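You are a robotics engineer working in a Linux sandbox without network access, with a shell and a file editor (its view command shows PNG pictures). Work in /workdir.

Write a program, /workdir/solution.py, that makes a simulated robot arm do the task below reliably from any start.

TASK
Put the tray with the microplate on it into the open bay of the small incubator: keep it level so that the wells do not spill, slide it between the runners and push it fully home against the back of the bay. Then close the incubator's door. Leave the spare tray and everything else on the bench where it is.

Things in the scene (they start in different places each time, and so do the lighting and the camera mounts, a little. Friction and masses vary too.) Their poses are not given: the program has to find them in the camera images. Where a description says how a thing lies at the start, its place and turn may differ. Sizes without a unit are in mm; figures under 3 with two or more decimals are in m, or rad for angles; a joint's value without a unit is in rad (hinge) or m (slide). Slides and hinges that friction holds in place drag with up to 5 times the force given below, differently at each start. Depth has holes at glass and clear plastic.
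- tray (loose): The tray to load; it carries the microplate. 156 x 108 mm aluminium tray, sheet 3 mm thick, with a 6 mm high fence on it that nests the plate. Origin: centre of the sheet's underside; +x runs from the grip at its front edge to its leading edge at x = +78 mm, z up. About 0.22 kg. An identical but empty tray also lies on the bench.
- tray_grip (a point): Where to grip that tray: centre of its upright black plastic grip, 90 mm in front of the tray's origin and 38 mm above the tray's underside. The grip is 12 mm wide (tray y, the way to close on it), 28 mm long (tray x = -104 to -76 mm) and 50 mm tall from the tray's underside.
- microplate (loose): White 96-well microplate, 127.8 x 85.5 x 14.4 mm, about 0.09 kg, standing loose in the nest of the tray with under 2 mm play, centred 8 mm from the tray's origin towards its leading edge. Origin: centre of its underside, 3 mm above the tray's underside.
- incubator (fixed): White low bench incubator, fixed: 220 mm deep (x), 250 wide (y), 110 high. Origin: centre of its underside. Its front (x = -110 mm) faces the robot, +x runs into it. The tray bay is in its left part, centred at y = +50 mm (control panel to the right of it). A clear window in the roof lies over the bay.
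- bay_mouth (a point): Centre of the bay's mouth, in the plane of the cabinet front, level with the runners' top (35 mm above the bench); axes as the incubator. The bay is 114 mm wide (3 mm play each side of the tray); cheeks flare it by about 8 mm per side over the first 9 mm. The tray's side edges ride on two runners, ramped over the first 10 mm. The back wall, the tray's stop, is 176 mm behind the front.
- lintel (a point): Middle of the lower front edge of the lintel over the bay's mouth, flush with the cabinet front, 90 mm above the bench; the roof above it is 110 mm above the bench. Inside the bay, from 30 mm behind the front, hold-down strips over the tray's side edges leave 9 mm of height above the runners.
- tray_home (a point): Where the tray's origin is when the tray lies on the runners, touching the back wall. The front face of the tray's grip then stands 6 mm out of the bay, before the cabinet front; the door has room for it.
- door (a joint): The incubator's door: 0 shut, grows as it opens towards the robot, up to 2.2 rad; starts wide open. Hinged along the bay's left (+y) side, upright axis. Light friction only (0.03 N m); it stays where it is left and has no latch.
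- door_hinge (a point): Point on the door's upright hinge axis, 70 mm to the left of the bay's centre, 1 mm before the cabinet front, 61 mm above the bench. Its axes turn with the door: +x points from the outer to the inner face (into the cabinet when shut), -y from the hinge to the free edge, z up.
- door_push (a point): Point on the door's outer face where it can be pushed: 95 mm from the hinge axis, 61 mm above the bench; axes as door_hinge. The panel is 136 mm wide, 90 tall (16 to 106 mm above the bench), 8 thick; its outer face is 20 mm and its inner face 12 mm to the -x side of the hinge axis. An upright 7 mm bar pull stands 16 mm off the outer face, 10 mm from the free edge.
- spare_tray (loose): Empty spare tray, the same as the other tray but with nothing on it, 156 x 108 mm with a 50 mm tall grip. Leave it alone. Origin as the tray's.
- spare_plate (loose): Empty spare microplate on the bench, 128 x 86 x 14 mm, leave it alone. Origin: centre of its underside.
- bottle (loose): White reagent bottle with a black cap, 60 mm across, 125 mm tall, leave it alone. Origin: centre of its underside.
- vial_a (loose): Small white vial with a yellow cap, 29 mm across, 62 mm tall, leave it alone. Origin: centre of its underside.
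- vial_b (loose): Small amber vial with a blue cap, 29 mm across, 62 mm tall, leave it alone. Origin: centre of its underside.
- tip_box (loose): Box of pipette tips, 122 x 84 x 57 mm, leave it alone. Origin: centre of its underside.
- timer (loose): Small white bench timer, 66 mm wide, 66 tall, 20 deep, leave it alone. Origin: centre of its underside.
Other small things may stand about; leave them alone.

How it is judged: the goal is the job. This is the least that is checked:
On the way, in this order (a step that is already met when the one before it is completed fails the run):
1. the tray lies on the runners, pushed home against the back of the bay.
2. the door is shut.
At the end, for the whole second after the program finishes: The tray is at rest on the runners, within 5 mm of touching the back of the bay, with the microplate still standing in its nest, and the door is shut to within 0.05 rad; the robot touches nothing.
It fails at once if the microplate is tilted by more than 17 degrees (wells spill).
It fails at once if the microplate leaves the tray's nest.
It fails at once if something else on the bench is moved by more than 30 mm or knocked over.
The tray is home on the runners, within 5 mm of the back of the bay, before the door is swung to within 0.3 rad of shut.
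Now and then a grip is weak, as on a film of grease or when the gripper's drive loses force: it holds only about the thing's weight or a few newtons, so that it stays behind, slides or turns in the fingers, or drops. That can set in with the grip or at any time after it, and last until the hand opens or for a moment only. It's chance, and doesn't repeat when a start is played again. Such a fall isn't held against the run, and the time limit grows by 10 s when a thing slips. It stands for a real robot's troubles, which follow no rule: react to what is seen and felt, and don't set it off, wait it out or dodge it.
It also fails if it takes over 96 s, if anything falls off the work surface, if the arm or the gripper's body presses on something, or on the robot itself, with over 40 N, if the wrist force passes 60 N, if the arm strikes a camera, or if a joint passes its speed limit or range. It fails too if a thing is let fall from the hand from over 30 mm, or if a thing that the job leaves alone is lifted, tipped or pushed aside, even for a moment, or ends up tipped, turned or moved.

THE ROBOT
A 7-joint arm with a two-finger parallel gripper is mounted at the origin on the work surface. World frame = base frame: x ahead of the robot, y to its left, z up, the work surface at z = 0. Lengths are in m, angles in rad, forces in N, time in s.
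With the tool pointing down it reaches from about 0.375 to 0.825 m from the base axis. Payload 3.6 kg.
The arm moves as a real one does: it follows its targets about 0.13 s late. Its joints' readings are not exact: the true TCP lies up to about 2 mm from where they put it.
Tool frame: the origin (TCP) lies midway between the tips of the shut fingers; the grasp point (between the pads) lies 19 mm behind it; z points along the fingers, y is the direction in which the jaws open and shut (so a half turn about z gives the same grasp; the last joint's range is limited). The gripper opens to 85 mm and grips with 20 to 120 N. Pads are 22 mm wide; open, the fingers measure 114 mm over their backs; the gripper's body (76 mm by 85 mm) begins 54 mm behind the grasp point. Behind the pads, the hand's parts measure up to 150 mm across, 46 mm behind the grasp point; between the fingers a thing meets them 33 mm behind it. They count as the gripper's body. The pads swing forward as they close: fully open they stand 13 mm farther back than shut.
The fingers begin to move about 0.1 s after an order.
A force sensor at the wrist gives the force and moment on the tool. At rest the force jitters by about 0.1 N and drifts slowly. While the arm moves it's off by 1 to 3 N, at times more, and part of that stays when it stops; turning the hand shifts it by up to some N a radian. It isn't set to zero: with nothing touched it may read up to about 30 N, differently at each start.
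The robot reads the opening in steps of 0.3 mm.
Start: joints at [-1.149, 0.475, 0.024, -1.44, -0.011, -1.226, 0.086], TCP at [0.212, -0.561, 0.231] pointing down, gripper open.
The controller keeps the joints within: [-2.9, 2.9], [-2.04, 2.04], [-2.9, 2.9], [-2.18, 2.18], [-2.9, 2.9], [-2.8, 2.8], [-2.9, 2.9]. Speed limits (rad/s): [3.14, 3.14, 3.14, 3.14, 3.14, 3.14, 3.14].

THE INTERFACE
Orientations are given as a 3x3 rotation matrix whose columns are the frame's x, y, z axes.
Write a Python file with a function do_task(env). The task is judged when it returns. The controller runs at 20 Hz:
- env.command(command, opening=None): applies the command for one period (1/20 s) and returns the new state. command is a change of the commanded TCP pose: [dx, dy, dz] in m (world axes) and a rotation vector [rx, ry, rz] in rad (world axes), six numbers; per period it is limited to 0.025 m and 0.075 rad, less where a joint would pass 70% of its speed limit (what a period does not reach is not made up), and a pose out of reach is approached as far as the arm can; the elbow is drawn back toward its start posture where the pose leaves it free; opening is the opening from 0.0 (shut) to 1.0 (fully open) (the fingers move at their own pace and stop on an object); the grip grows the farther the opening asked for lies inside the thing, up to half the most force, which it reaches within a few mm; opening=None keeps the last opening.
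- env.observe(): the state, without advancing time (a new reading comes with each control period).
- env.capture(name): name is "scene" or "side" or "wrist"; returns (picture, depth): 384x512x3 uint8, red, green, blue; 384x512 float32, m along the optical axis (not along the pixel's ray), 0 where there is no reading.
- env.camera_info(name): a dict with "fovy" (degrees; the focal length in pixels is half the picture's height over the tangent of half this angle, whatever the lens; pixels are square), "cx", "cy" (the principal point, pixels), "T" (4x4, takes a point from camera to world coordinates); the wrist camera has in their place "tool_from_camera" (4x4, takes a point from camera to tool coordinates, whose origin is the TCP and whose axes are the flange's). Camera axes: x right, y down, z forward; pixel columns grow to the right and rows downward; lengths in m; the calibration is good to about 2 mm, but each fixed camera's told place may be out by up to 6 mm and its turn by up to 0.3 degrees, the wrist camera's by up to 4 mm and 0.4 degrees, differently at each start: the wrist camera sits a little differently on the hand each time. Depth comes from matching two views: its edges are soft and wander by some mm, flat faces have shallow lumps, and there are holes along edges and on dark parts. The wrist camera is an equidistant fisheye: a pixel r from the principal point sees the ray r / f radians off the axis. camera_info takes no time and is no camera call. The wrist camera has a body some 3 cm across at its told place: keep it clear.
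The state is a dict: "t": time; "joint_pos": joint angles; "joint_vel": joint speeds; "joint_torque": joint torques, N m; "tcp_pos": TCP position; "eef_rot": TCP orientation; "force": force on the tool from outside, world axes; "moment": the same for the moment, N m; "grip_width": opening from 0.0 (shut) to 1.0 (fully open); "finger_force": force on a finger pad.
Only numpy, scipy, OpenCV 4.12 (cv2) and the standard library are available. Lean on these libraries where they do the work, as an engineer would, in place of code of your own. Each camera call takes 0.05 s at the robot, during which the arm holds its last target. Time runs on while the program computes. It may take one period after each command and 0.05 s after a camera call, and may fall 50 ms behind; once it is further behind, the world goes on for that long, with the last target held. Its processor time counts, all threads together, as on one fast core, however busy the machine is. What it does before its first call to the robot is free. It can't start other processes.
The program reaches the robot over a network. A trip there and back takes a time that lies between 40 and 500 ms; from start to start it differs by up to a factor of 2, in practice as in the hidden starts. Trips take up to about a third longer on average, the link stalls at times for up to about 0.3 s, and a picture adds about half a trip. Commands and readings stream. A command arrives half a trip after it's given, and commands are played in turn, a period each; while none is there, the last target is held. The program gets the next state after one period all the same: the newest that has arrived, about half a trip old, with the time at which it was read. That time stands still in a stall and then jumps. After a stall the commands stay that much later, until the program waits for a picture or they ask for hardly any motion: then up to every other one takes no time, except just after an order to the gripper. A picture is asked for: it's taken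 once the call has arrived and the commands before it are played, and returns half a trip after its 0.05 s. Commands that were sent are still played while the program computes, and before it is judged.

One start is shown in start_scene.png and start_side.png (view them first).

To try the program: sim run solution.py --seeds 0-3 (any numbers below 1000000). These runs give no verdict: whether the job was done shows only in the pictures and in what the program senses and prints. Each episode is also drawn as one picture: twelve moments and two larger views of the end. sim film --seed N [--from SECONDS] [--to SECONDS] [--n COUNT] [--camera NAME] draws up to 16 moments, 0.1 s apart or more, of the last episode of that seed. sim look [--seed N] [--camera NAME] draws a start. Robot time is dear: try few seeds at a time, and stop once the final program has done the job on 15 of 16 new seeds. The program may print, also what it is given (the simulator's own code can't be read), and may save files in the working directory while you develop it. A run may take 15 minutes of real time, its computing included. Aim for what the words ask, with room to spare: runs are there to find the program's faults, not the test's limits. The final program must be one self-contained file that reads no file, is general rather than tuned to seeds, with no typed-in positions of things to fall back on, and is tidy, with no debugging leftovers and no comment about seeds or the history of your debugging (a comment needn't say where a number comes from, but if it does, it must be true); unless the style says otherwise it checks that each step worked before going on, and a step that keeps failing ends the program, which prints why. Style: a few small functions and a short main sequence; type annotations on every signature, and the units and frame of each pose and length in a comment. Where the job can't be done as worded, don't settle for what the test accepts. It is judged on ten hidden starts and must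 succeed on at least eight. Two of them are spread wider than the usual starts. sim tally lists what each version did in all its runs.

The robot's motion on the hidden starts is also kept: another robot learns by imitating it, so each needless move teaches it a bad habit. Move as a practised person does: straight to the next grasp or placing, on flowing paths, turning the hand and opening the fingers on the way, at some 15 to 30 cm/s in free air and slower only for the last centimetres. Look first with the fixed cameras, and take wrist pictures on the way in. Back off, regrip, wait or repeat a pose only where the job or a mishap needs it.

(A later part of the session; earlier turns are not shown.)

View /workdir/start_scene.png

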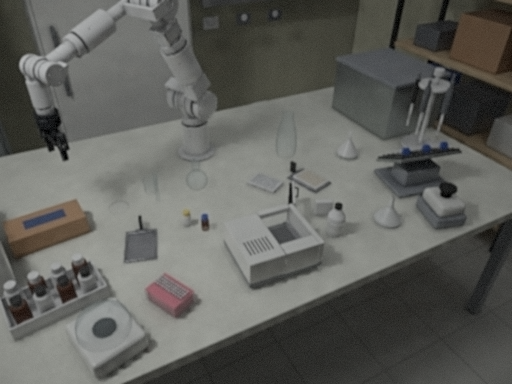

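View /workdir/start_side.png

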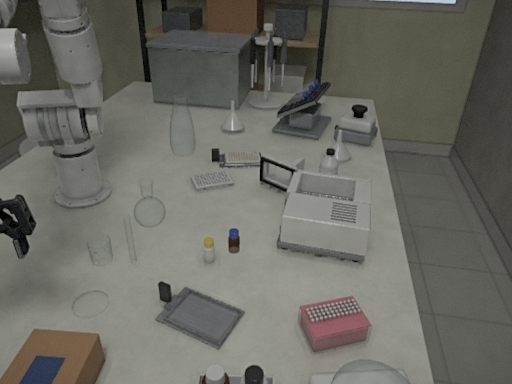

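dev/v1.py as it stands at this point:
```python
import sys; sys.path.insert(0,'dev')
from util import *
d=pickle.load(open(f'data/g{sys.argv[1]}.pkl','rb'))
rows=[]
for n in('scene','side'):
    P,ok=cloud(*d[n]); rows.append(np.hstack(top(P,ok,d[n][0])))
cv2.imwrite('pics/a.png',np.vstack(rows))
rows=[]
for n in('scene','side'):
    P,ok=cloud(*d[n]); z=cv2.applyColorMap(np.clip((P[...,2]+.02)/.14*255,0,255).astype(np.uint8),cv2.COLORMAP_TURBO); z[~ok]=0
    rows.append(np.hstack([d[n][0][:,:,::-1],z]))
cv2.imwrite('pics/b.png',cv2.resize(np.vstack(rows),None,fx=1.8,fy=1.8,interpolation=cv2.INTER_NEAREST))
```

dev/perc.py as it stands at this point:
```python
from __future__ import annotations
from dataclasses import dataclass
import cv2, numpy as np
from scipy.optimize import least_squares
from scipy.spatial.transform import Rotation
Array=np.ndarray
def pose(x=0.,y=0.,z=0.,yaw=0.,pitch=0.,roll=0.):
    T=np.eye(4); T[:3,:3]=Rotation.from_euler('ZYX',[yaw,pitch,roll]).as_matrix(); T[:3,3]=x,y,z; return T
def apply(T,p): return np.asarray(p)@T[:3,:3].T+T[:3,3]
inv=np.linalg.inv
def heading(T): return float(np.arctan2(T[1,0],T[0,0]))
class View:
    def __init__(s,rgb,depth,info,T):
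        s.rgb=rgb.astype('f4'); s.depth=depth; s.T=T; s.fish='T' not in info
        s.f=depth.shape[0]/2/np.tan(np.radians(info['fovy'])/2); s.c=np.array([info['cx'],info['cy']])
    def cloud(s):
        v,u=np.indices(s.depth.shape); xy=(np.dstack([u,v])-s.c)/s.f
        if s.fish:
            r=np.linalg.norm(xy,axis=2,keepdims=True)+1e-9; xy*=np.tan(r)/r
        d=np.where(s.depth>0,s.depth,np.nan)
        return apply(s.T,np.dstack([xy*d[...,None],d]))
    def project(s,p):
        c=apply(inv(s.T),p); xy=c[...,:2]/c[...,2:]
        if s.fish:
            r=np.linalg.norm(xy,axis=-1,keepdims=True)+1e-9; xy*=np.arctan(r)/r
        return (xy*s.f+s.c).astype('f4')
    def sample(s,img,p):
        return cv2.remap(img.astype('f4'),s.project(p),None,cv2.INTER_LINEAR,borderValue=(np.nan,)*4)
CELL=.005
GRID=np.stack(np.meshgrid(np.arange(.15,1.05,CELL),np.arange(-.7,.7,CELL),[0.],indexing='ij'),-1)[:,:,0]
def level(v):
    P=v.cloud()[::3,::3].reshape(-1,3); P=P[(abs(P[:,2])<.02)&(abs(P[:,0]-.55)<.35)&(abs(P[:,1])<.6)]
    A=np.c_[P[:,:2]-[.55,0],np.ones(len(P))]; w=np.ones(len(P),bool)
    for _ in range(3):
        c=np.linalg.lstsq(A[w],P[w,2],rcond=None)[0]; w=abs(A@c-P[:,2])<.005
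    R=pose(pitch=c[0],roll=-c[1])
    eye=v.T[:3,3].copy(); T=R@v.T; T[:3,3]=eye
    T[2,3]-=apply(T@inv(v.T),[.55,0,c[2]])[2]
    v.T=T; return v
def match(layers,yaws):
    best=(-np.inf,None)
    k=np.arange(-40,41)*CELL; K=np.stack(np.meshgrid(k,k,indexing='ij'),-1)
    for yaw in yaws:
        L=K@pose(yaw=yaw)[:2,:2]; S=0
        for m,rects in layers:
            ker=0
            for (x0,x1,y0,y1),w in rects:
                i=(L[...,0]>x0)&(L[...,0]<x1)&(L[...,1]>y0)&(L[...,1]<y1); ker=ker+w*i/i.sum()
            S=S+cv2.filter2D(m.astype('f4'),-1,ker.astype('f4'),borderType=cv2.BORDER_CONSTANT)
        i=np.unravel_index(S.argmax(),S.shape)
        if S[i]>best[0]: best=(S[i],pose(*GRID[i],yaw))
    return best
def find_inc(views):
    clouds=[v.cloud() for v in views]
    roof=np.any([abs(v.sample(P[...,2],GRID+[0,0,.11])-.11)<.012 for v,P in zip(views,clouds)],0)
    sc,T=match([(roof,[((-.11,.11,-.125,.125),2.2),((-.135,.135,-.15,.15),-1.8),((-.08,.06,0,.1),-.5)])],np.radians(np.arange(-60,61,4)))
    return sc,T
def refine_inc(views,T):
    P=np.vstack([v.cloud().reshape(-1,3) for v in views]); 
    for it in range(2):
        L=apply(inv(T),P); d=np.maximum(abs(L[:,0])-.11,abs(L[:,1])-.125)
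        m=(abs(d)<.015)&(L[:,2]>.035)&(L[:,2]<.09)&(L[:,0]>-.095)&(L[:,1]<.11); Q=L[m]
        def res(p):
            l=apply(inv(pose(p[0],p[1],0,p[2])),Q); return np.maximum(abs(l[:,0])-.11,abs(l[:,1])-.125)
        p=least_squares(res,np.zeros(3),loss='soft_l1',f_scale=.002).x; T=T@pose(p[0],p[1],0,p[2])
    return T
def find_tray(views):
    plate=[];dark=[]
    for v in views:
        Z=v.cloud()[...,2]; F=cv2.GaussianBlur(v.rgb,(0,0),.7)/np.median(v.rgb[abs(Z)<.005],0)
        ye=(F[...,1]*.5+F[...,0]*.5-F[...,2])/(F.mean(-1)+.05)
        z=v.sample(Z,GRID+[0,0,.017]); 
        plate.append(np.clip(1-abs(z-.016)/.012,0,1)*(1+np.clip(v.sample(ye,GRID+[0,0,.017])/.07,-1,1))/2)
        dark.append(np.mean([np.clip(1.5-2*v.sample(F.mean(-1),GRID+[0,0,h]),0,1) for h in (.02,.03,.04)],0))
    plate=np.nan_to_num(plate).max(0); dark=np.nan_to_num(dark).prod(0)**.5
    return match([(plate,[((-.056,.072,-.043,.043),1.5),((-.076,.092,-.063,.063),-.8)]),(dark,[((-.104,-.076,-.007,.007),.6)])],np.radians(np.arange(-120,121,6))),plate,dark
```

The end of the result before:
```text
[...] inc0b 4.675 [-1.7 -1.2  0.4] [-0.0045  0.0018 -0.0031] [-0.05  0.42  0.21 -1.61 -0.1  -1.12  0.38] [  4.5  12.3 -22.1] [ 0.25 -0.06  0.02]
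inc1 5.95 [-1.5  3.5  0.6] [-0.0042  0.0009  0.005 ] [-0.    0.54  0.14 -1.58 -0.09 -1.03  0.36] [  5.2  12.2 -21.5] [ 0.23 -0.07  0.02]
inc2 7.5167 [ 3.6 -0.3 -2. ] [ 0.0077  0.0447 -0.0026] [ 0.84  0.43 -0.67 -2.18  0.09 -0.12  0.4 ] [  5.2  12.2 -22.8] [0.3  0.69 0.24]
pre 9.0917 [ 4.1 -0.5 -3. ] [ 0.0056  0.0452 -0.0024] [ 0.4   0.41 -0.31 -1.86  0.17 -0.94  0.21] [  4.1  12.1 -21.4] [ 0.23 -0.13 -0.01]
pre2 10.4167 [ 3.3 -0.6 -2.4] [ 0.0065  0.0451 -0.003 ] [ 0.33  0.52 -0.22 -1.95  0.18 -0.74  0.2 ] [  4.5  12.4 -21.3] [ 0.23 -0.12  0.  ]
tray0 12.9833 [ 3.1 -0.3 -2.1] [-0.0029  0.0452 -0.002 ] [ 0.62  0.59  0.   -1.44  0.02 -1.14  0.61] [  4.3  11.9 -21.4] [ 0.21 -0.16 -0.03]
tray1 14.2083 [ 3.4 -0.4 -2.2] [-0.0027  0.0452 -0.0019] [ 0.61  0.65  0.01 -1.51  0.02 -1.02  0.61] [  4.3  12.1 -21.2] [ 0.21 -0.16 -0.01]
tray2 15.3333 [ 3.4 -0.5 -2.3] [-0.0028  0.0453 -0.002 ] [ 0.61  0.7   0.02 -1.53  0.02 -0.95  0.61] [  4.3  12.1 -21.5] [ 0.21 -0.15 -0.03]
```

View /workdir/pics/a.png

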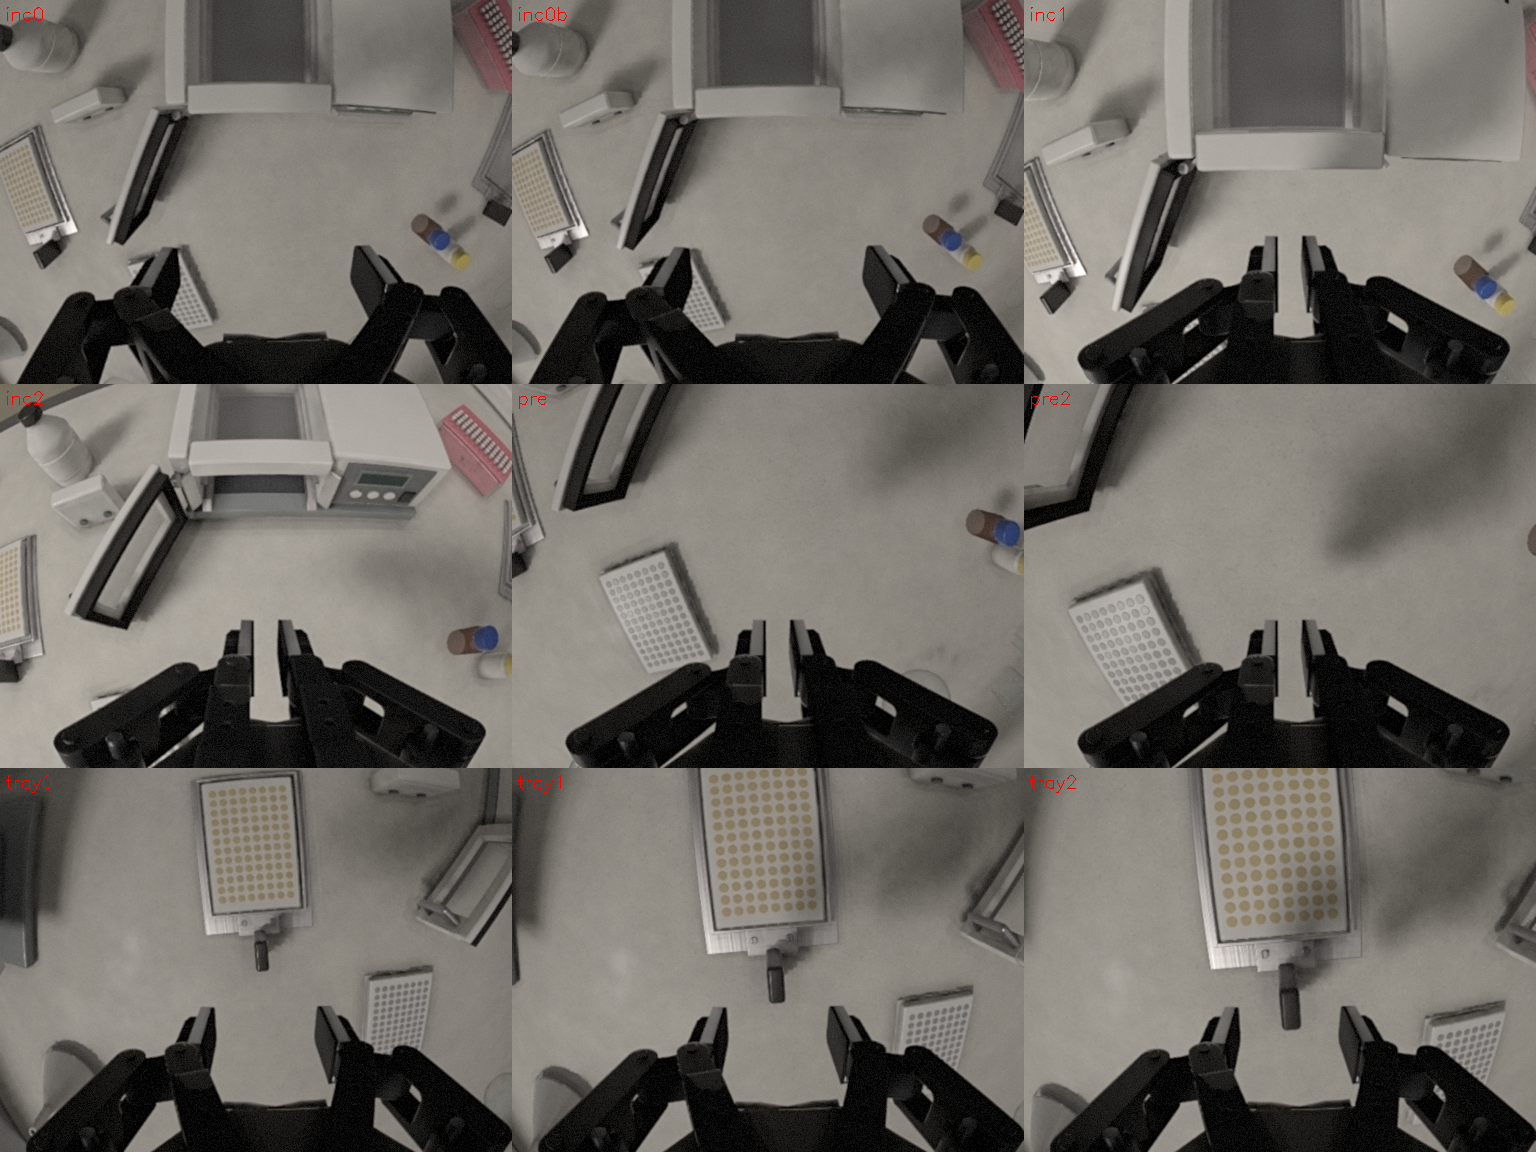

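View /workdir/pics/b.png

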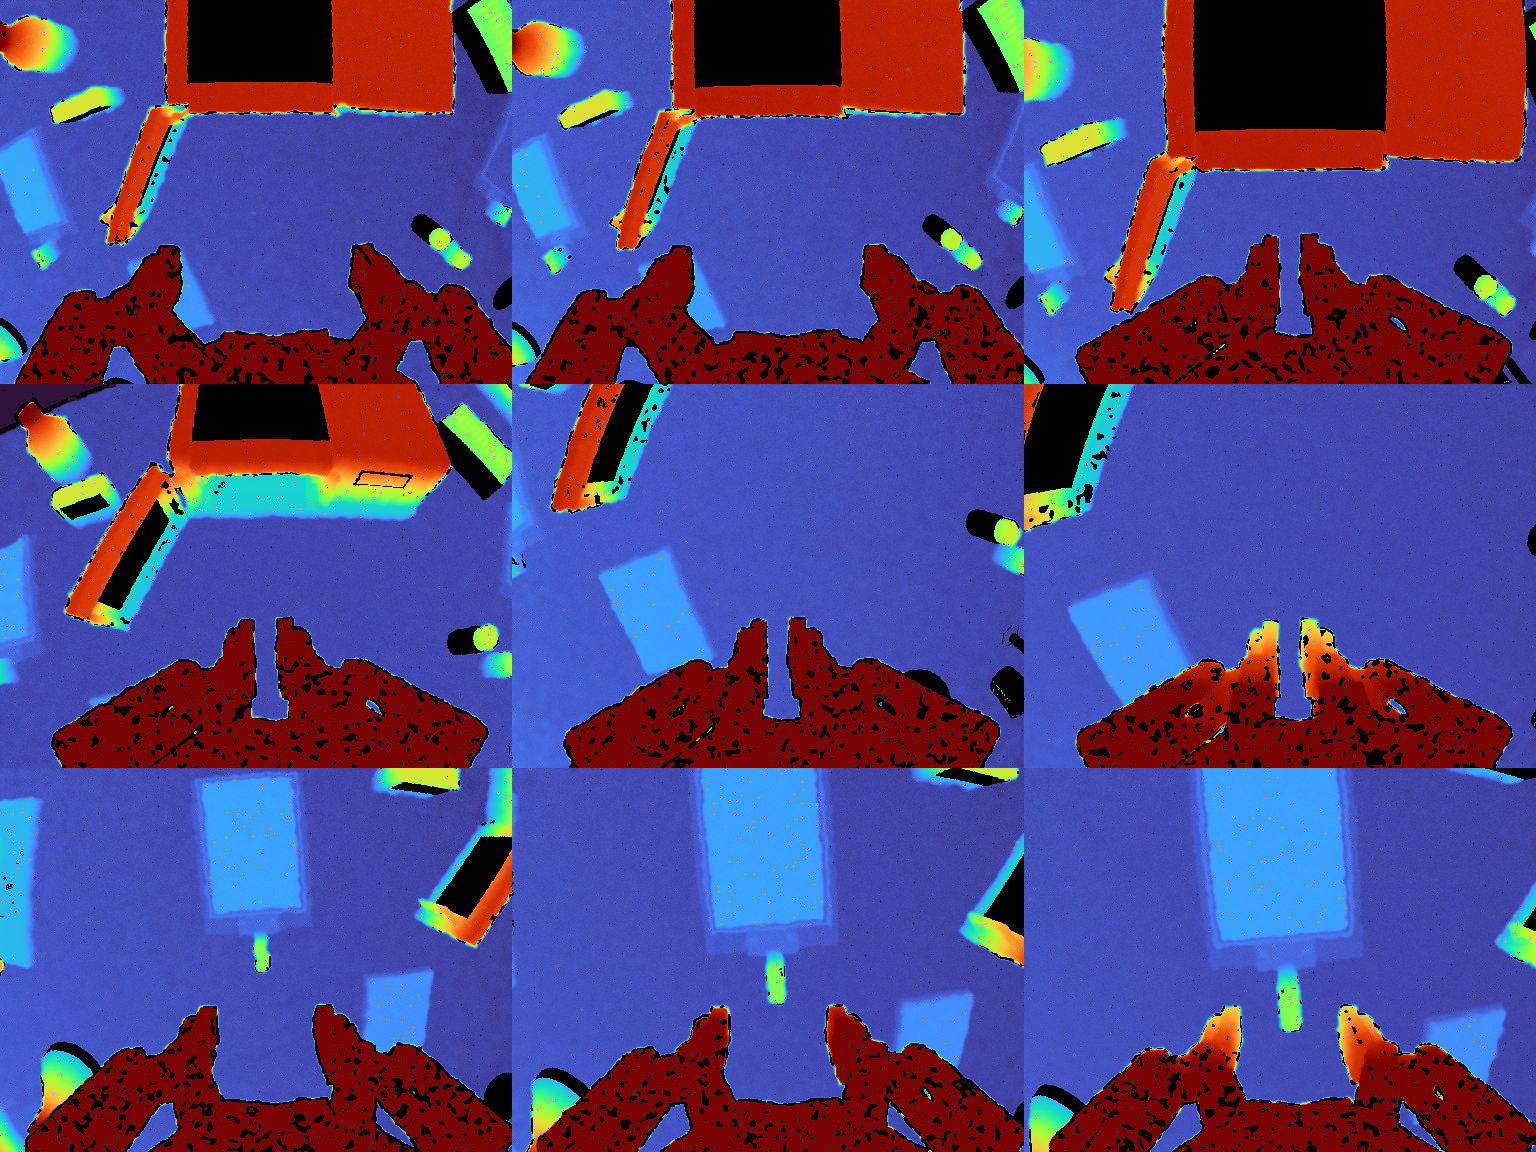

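```bash
cd /workdir; cat > dev/plot.py <<'E'
import numpy as np,cv2
def plot(path,t,panels,W=1500,H=200):
    rows=[];cols=[(255,0,0),(0,150,0),(0,0,255),(0,0,0),(200,0,200),(0,170,200),(120,120,120)]
    t=np.asarray(t)
    for name,Y in panels:
        Y=np.asarray(Y,float).reshape(len(t),-1); im=np.full((H,W,3),255,'u1'); lo,hi=np.nanmin(Y),np.nanmax(Y); hi+=1e-9
        X=lambda a:60+(a-t[0])/(t[-1]-t[0])*(W-70); V=lambda a:H-15-(a-lo)/(hi-lo)*(H-30)
        for g in np.arange(np.ceil(t[0]),t[-1]): cv2.line(im,(int(X(g)),0),(int(X(g)),H),(225,)*3); cv2.putText(im,'%d'%g,(int(X(g)),H-2),0,.4,(0,0,0))
        for g in np.linspace(lo,hi,5): cv2.line(im,(60,int(V(g))),(W,int(V(g))),(225,)*3); cv2.putText(im,'%.3g'%g,(2,int(V(g))),0,.4,(0,0,0))
        for k in range(Y.shape[1]): cv2.polylines(im,[np.c_[X(t),V(Y[:,k])].astype('i4')],False,cols[k],1,cv2.LINE_AA)
        cv2.putText(im,name+' (b,g,r)',(70,14),0,.5,(0,0,0)); rows.append(im)
    cv2.imwrite(path,np.vstack(rows))
E
cat > dev/k.py <<'E'
import sys,pickle; sys.path.insert(0,'dev')
from perc import *; from plot import plot
d=pickle.load(open('data/e0.pkl','rb')); L=d['log']
q=np.array([s['joint_pos'] for _,s in L]);p=np.array([s['tcp_pos'] for _,s in L]);c=np.array([T[:3,3] for T,_ in L]);t=np.array([s['t'] for _,s in L])
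R=np.array([s['eef_rot'] for _,s in L])
def fk(q,a):
    T=pose(z=a[0],yaw=q[0])@pose(pitch=q[1])@pose(z=a[1],yaw=q[2])@pose(a[4])@pose(pitch=-q[3])@pose(a[5],z=a[2],yaw=q[4])@pose(pitch=-q[5])@pose(a[6],z=a[3],yaw=q[6]); return T
r=least_squares(lambda a:np.array([fk(x,a)[:3,3] for x in q[::4]]).ravel()-p[::4].ravel(),[.3,.4,.4,.3,0,0,0]); print(r.x,np.abs(r.fun).max())
print(np.diff(t).round(3)[:60])
plot('pics/a.png',t,[('cmd',c),('err',np.clip(p-c,-.01,.01)*1e3),('err lag4',np.clip(p-np.roll(c,4,0),-.01,.01)*1e3),('F',np.array([s['force']-L[0][1]['force'] for _,s in L])),('M',np.array([s['moment']-L[0][1]['moment'] for _,s in L])),('q',q),('w',[s['grip_width'] for _,s in L])])
E
python dev/k.py
```

View /workdir/pics/a.png

View /workdir/pics/film_13_0.png

```text
[ 0.3818215   0.49015204  0.45130853  0.35187454 -0.02069472  0.09501355
 -0.02056787] 0.05657842472808986
[0.05 0.05 0.05 0.05 0.05 0.05 0.05 0.05 0.05 0.05 0.05 0.05 0.05 0.05
 0.05 0.05 0.05 0.05 0.05 0.05 0.05 0.05 0.05 0.05 0.05 0.05 0.05 0.05
 0.05 0.05 0.05 0.05 0.05 0.05 0.05 0.05 0.05 0.05 0.05 0.05 0.05 0.05
 0.05 0.05 0.05 0.05 0.05 0.05 0.05 0.05 0.05 0.05 0.05 0.05 0.05 0.05
 0.05 0.05 0.05 0.05]
```

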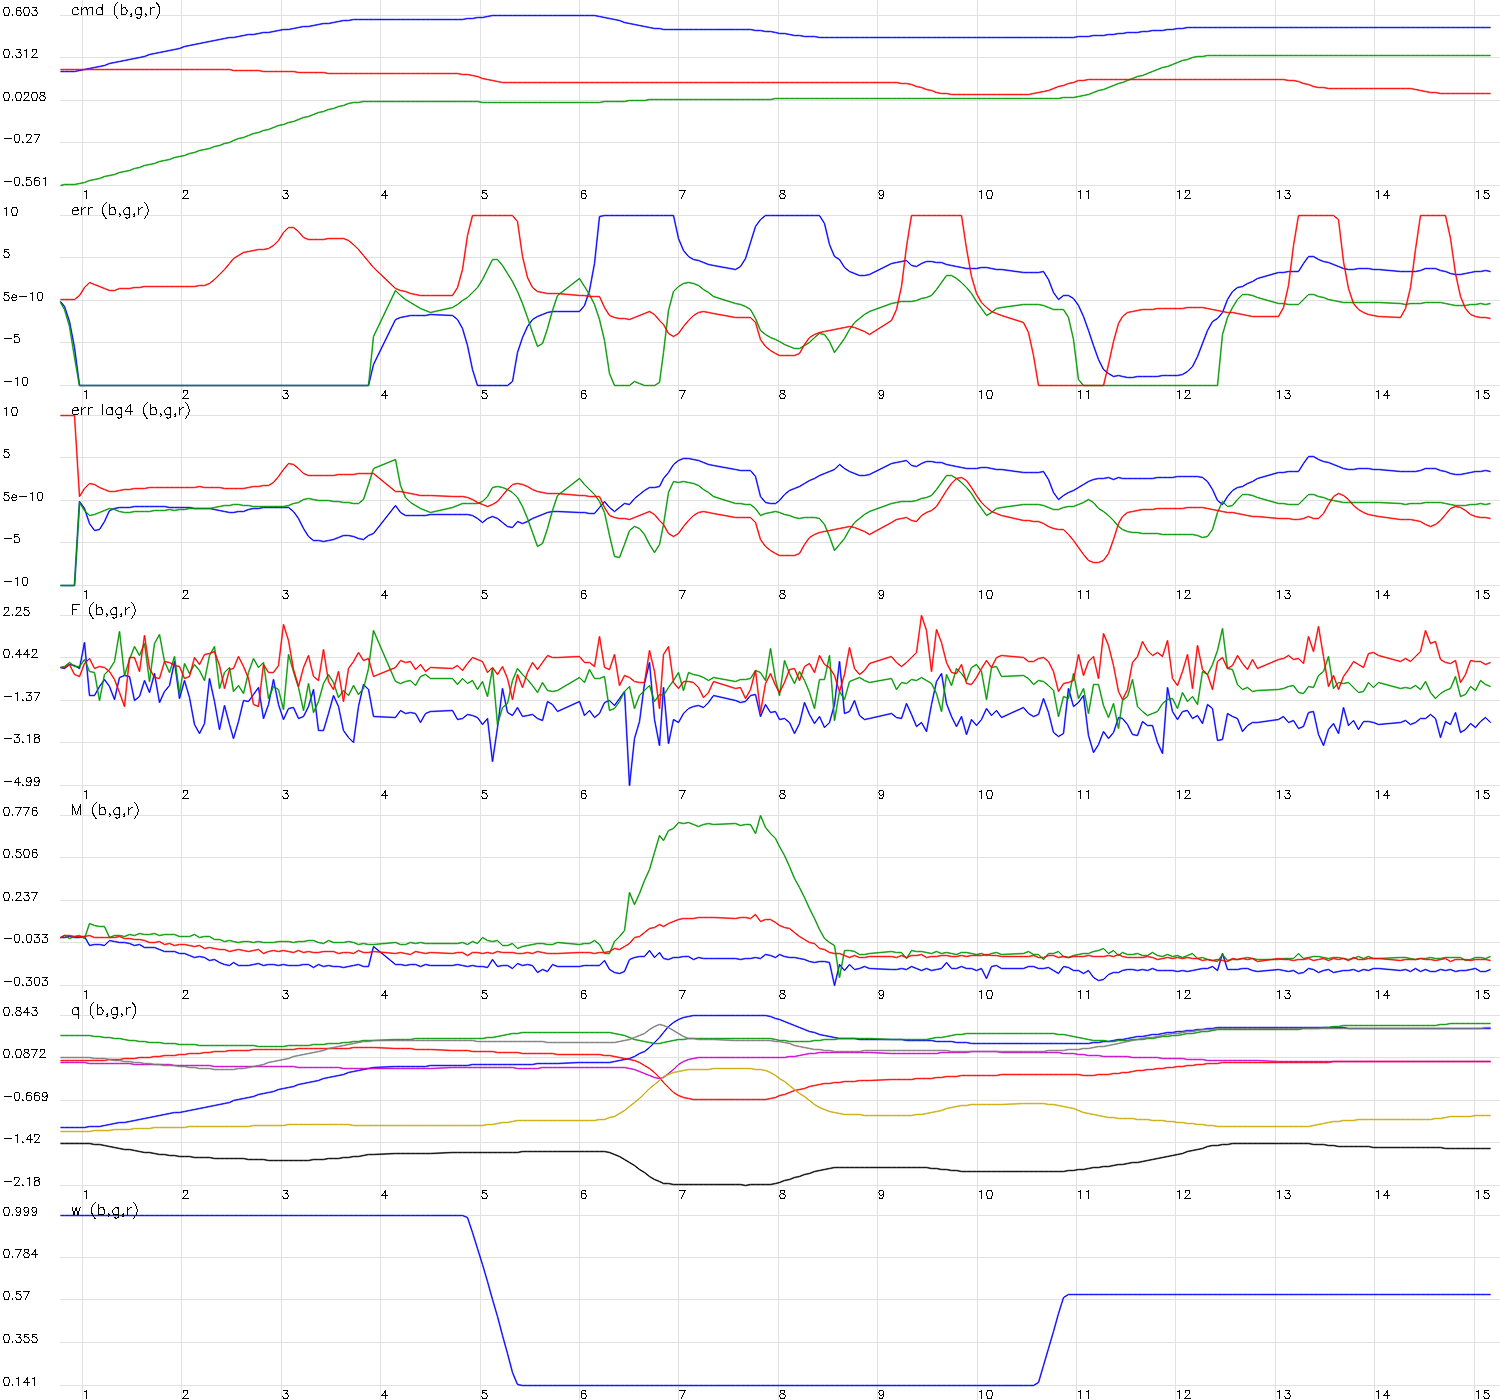

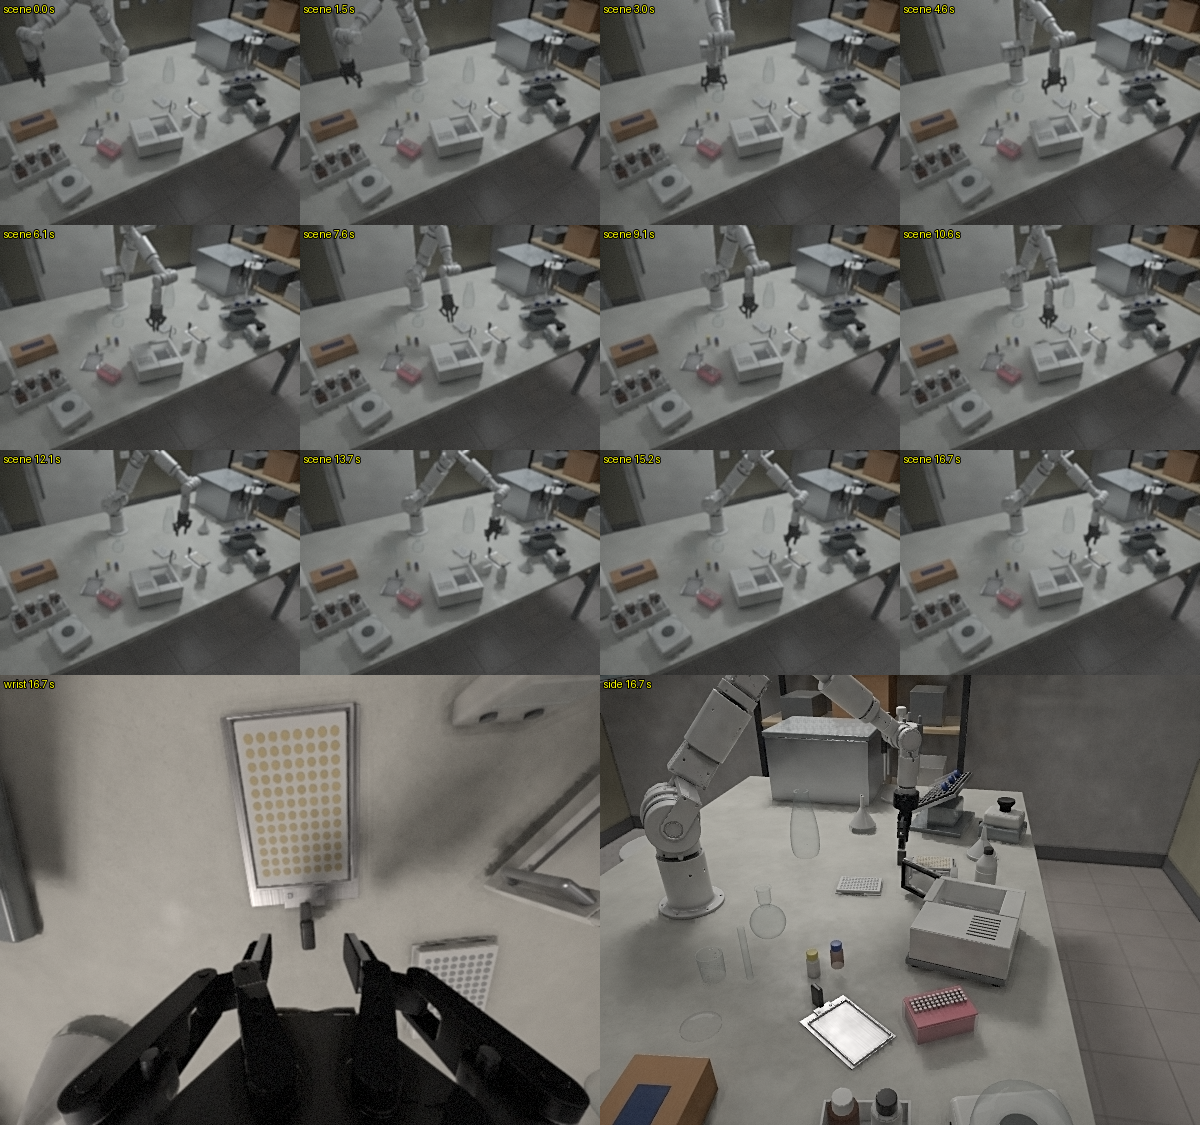

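```bash
cd /workdir; cat > dev/v4.py <<'E'
import sys,pickle; sys.path.insert(0,'dev')
from perc import *
d=pickle.load(open('data/e0.pkl','rb')); V={}
for name,cam,a,info,s,cmd in d['pics']:
    if cam!='wrist': continue
    T=np.eye(4);T[:3,:3]=s['eef_rot'];T[:3,3]=s['tcp_pos']
    v=V[name]=View(*a,info,T@info['tool_from_camera'])
    P=v.cloud()[::3,::3].reshape(-1,3); P=P[abs(P[:,2])<.008]; e=v.T[:3,3]
    A=np.c_[P[:,:2]-e[:2],np.ones(len(P))]; w=np.ones(len(P),bool)
    for _ in range(4):
        c=np.linalg.lstsq(A[w],P[w,2],rcond=None)[0]; w=abs(A@c-P[:,2])<.0015
    print(name,(c*1e3).round(1),np.std((A@c-P[:,2])[w]))
M=d['I']@pose(-.11,.05)
G=np.stack(np.meshgrid(np.arange(.04,-.16,-.0004),np.arange(.15,-.09,-.0004),[.106],indexing='ij'),-1)[:,:,0]
ims=[]
for n in('inc0','inc0b','inc1','inc2','pre','tray0'):
    im=np.nan_to_num(V[n].sample(V[n].rgb,apply(M,G))); im=(255*(im/200).clip(0,1)**.7).astype('u1')[...,::-1].copy()
    for x in range(0,500,50): cv2.line(im,(0,x),(600,x),(0,200,0) if x!=100 else (0,0,255))
    for y in range(25,600,50): cv2.line(im,(y,0),(y,500),(0,200,0) if y!=375 else (0,0,255))
    cv2.circle(im,(200,102),3,(0,0,255)); ims.append(im)
cv2.imwrite('pics/a.png',np.vstack([np.hstack(ims[:3]),np.hstack(ims[3:])]))
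g=lambda n,y0,y1,x0,x1:cv2.resize((255*(V[n].rgb[y0:y1,x0:x1,::-1]/200).clip(0,1)**.6).astype('u1'),(900,900),interpolation=cv2.INTER_CUBIC)
cv2.imwrite('pics/b.png',np.hstack([g('inc2',0,300,50,350),g('pre',0,180,10,190)]))
E
python dev/v4.py
```

View /workdir/pics/a.png

View /workdir/pics/b.png

```text
start [6.2 5.7 0.4] 0.0006954081331482456
inc0 [-3.5  6.3 -0.6] 0.000680956937813766
inc0b [-2.2  8.3  0.4] 0.0006840770056700459
inc1 [-2.6  8.3  0.1] 0.000653945643514707
inc2 [-2.1  0.3 -0. ] 0.0006559729721176974
pre [-0.   7.7  1.6] 0.0006539199105887142
pre2 [-2.4  6.8  0.2] 0.0006127971329071056
tray0 [-3.5  6.9  0.2] 0.0006668809755790323
tray1 [-3.9  6.7 -0. ] 0.0006397942379097507
tray2 [-3.6  6.7 -0. ] 0.0006246737048864527
```

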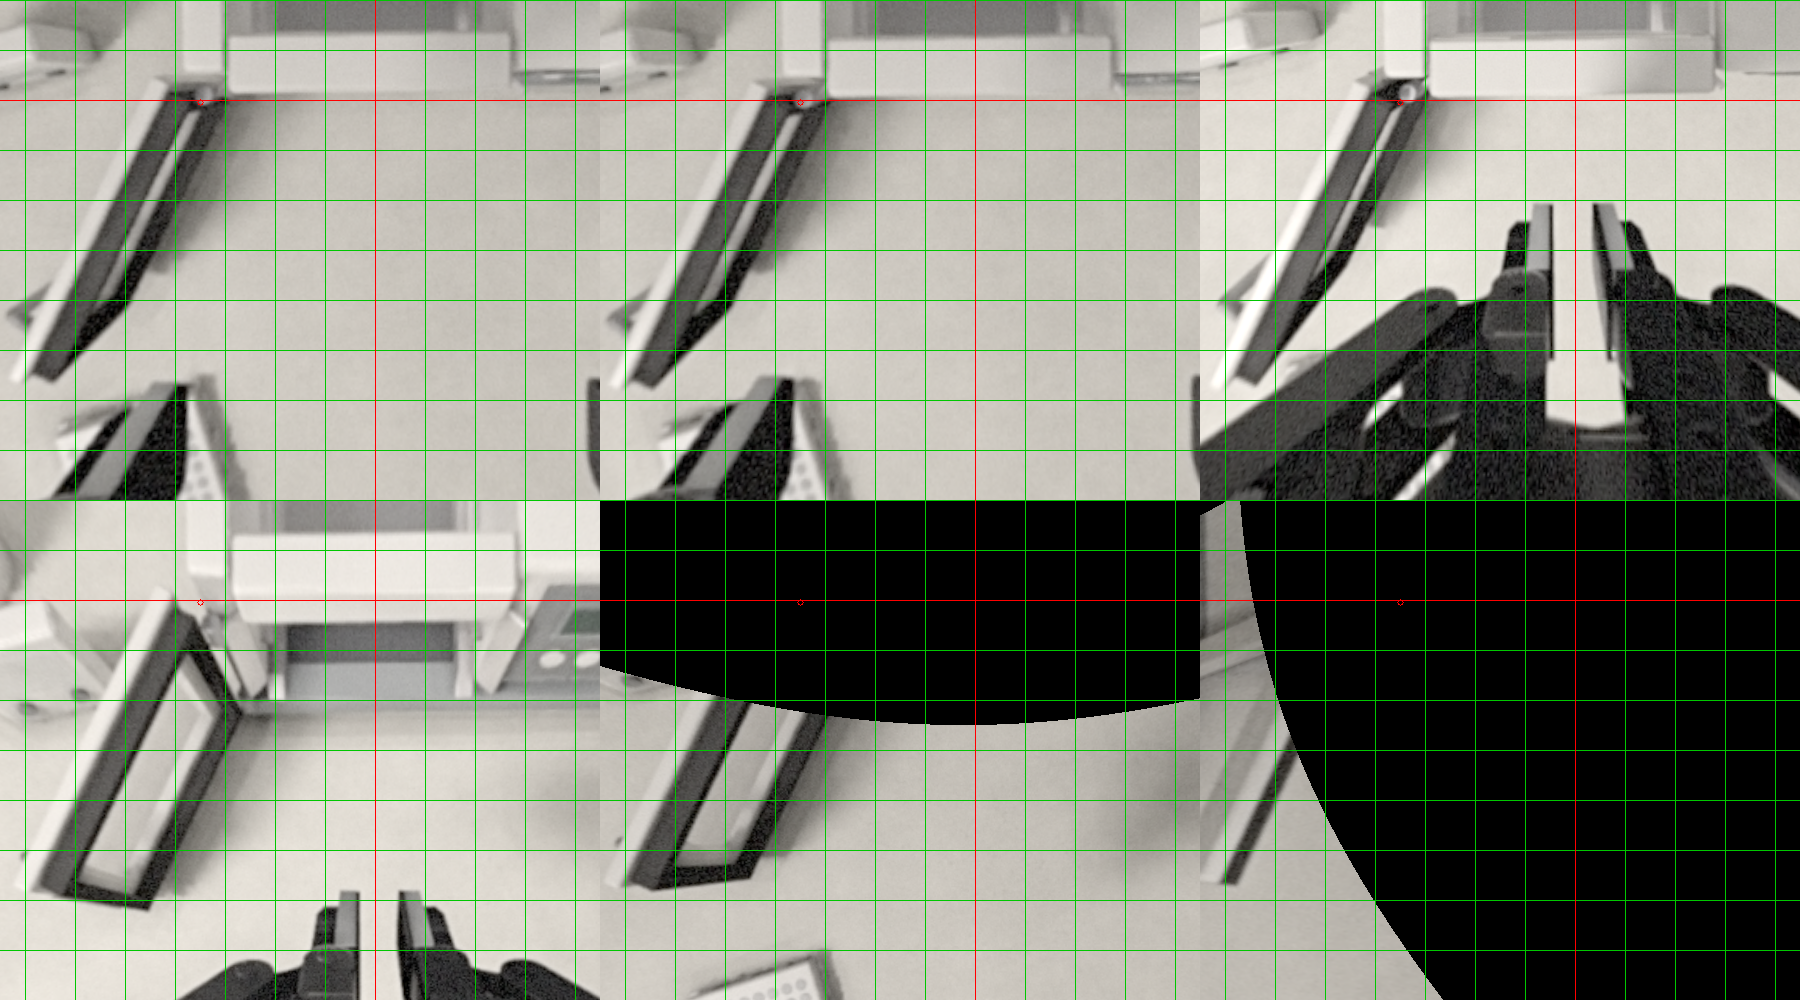

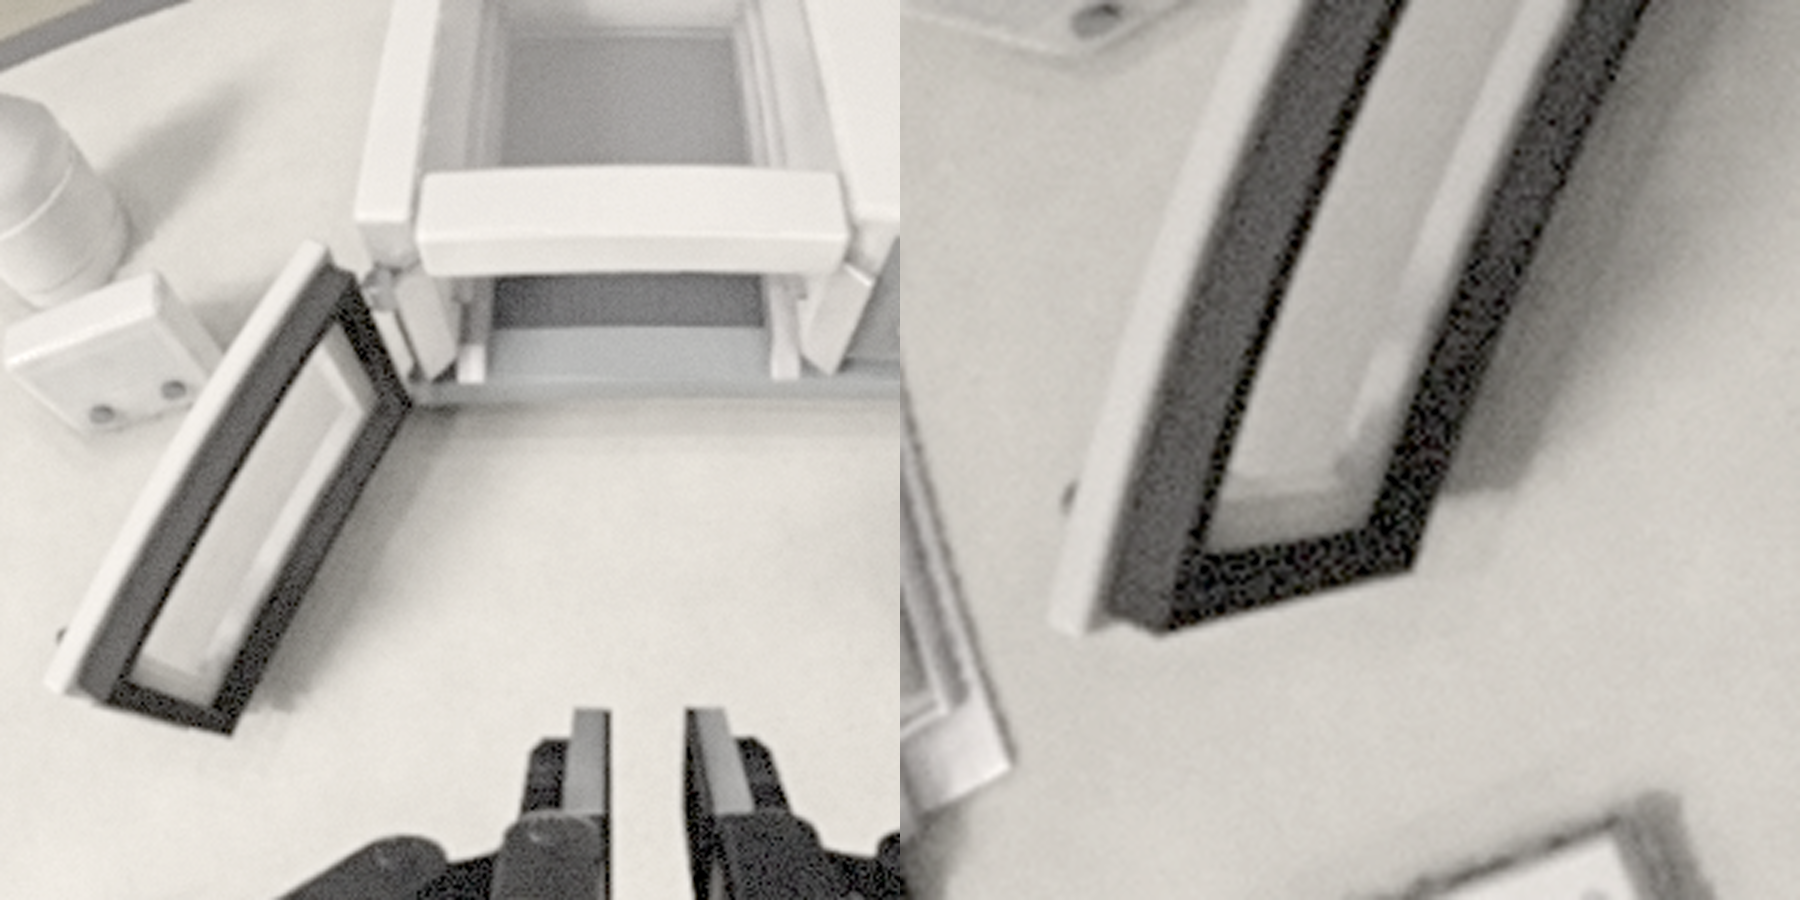

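```bash
cd /workdir; cat >> dev/perc.py <<'E'
from scipy.spatial import cKDTree
from scipy.ndimage import map_coordinates
def level2(v,tol=.002):
    P=v.cloud()[::3,::3].reshape(-1,3); P=P[abs(P[:,2])<.01]; m=P.mean(0)*[1,1,0]
    A=np.c_[(P-m)[:,:2],np.ones(len(P))]; w=np.ones(len(P),bool)
    for t in (2,1.5,1,1):
        c=np.linalg.lstsq(A[w],P[w,2],rcond=None)[0]; w=abs(A@c-P[:,2])<tol*t
    T=v.T.copy(); T[:3,:3]=pose(pitch=c[0],roll=-c[1])[:3,:3]@T[:3,:3]
    T[2,3]-=apply(T@inv(v.T),m+[0,0,c[2]])[2]; v.T=T; return v
def edge_obs(v,img,T,edges,reach):
    """edges: (p0,p1,towards_high)"""
    out=[]
    for k,(a,b,d) in enumerate(edges):
        p=np.linspace(a,b,25); px=v.project(apply(T,p)); t=np.gradient(px,axis=0); n=t[:,::-1]*[1,-1]; n/=np.linalg.norm(n,axis=1,keepdims=True)
        n*=np.sign(((v.project(apply(T,p+np.array(d)*.001))-px)*n).sum(1))[:,None]
        s=np.arange(-reach,reach+.1,.25); S=px[:,None]+s[:,None]*n[:,None]
        prof=map_coordinates(img,[S[...,1],S[...,0]],order=1,cval=np.nan); g=np.nan_to_num(prof[:,8:]-prof[:,:-8])
        i=g.argmax(1); ok=(g.max(1)>.2)&np.isfinite(prof[:,len(s)//2])
        out+=[(k,p[j],S[j,i[j]+4],n[j]) for j in np.where(ok)[0]]
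    return [np.array(x) for x in zip(*out)]
def fit_edges(v,img,T,edges):
    for reach in(16,8,4):
        k,p,px,n=edge_obs(v,img,T,edges,reach)
        r=least_squares(lambda x:((v.project(apply(T@pose(x[0],x[1],0,x[2]),p)).astype(float)-px)*n).sum(1),np.zeros(3),loss='cauchy',f_scale=reach/4,diff_step=None,x_scale=[.001,.001,.01])
        T=T@pose(r.x[0],r.x[1],0,r.x[2])
    return T,k,r.fun
def darkness(v):
    g=cv2.GaussianBlur(v.rgb.mean(2),(0,0),1); return np.clip(1-g/np.percentile(g,70),0,1)
def wells(v,prior):
    F=cv2.GaussianBlur(v.rgb,(0,0),1); ye=((F[...,0]+F[...,1])/2-F[...,2])/(F.mean(2)+10)
    top=cv2.morphologyEx(ye,cv2.MORPH_TOPHAT,np.ones((21,21)))
    n,lab,st,c=cv2.connectedComponentsWithStats((top>.6*np.percentile(top[F.mean(2)>50],99)).astype('u1'),connectivity=4)
    return top,st,c
E
sed -i "s/return (xy\*s.f+s.c).astype('f4')/return xy*s.f+s.c/; s/cv2.remap(img.astype('f4'),s.project(p),/cv2.remap(img.astype('f4'),s.project(p).astype('f4'),/" dev/perc.py
cat > dev/v5.py <<'E'
import sys,pickle; sys.path.insert(0,'dev')
from perc import *
fm=lambda T:np.round([T[0,3]*1e3,T[1,3]*1e3,np.degrees(heading(T))],2)
d=pickle.load(open('data/e0.pkl','rb')); V={}
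for name,cam,a,info,s,cmd in d['pics']:
    if cam!='wrist': continue
    T=np.eye(4);T[:3,:3]=s['eef_rot'];T[:3,3]=s['tcp_pos']
    V[name]=level2(View(*a,info,T@info['tool_from_camera']))
M=d['I']@pose(-.11,.05)
WIN=[((.025,-.05,.11),(.025,.05,.11),(1,0,0)),((.03,.057,.11),(.1,.057,.11),(0,-1,0)),((.03,-.057,.11),(.1,-.057,.11),(0,1,0))]
FR=[((0,-.05,.11),(0,.05,.11),(1,0,0))]
SEAL=[((-.012,-.02,.106),(-.012,-.13,.106),(1,0,0)),((-.001,-.02,.018),(-.001,-.13,.018),(0,0,1)),((-.001,-.134,.025),(-.001,-.134,.1),(0,1,0))]
obs=[]
for n in('inc0','inc0b','inc1','inc2','pre','pre2'):
    v=V[n]
    if n[0]=='i':
        W,k,r=fit_edges(v,cv2.GaussianBlur((v.depth==0).astype('f4'),(0,0),1),M,WIN); print(n,'win',fm(inv(M)@W),[(k==i).sum() for i in range(3)],[r[k==i].mean().round(2) for i in range(3)],r.std().round(2))
        kk,p,px,nn=edge_obs(v,1-darkness(v)*3,W,FR,5) if n=='inc1' else (0,0,0,0)
        if n=='inc1': print('front',((v.project(apply(W,p))-px)*nn).sum(1).round(1))
    else: W=M
    D,k,r=fit_edges(v,darkness(v),W@pose(-.001,.07,0,-2.0),SEAL); print(n,'door',fm(inv(W)@D),[(k==i).sum() for i in range(3)],[np.median(r[k==i]).round(2) for i in range(3)],r.std().round(2))
    obs.append((v,W,D,edge_obs(v,darkness(v),D,SEAL,4)))
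def res(x):
    out=[]
    for j,(v,W,D,(k,p,px,n)) in enumerate(obs):
        p=p.copy(); p[k>0,0]+=x[0]; p[k==1,2]+=x[1]; p[k==2,1]+=x[2]; p[k==0,2]+=x[3]; p[k==0,0]+=x[4]
        T=W@pose(-.001,.07,0,heading(inv(W)@D)+x[5+j]) if j<4 else D@pose(x[5+j],x[7+j],0,x[9+j])
        out.append(((v.project(apply(T,p))-px)*n).sum(1))
    return np.concatenate(out)
r=least_squares(res,np.zeros(15),loss='cauchy',f_scale=.7,x_scale=.001); print((r.x*1e3).round(2),np.median(abs(r.fun)))
ims=[]
for n in('tray0','tray1','tray2'):
    top,st,c=wells(V[n],None); im=cv2.cvtColor((top*600).clip(0,255).astype('u1'),8)
    for q in c: cv2.circle(im,tuple(q.astype(int).tolist()),1,(0,0,255))
    ims.append(im)
cv2.imwrite('pics/a.png',np.hstack(ims))
E
python dev/v5.py 2>&1 | grep -v Warn
```

View /workdir/pics/a.png

```text
  return _methods._mean(a, axis=axis, dtype=dtype,
  ret = ret.dtype.type(ret / rcount)
inc0 win [3.48 1.1  0.67] [np.int64(25), np.int64(22), np.int64(23)] [np.float64(0.0), np.float64(-1.98), np.float64(-0.54)] 0.86
inc0 door [   6.79   65.69 -116.59] [np.int64(25), np.int64(5), np.int64(25)] [np.float64(0.01), np.float64(-1.85), np.float64(0.02)] 0.56
inc0b win [ 1.75 -0.78  0.74] [np.int64(25), np.int64(23), np.int64(23)] [np.float64(0.01), np.float64(-0.56), np.float64(-1.96)] 0.88
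inc0b door [   7.18   66.75 -116.41] [np.int64(25), np.int64(5), np.int64(25)] [np.float64(-0.03), np.float64(-1.95), np.float64(0.02)] 0.59
inc1 win [ 2.32 -1.43  0.68] [np.int64(25), np.int64(25), np.int64(25)] [np.float64(0.01), np.float64(-0.28), np.float64(-3.7)] 1.7
front [-2.  -2.3 -2.3 -1.8 -1.8]
inc1 door [   9.4    65.67 -116.41] [np.int64(25), np.int64(8), np.int64(25)] [np.float64(-0.08), np.float64(-2.02), np.float64(0.06)] 0.71
inc2 win [-0.84 -0.34  0.77] [np.int64(25), np.int64(25), np.int64(24)] [np.float64(-0.0), np.float64(-0.61), np.float64(-1.77)] 0.8
inc2 door [   4.03   67.92 -116.52] [np.int64(25), np.int64(4), np.int64(25)] [np.float64(-0.04), np.float64(-3.16), np.float64(0.09)] 0.87
pre door [   4.11   67.74 -115.97] [np.int64(17), np.int64(3), np.int64(25)] [np.float64(-0.03), np.float64(-2.99), np.float64(-0.07)] 0.77
pre2 door [   4.19   73.62 -114.74] [np.int64(0), np.int64(3), np.int64(19)] [np.float64(nan), np.float64(0.04), np.float64(0.16)] 0.21
[-2.35  3.96  5.02 -0.19 -0.79 11.5   1.84  2.2   3.45  0.29  2.15 -5.98
 -3.64  4.32 18.76] 0.1570156637472072
```

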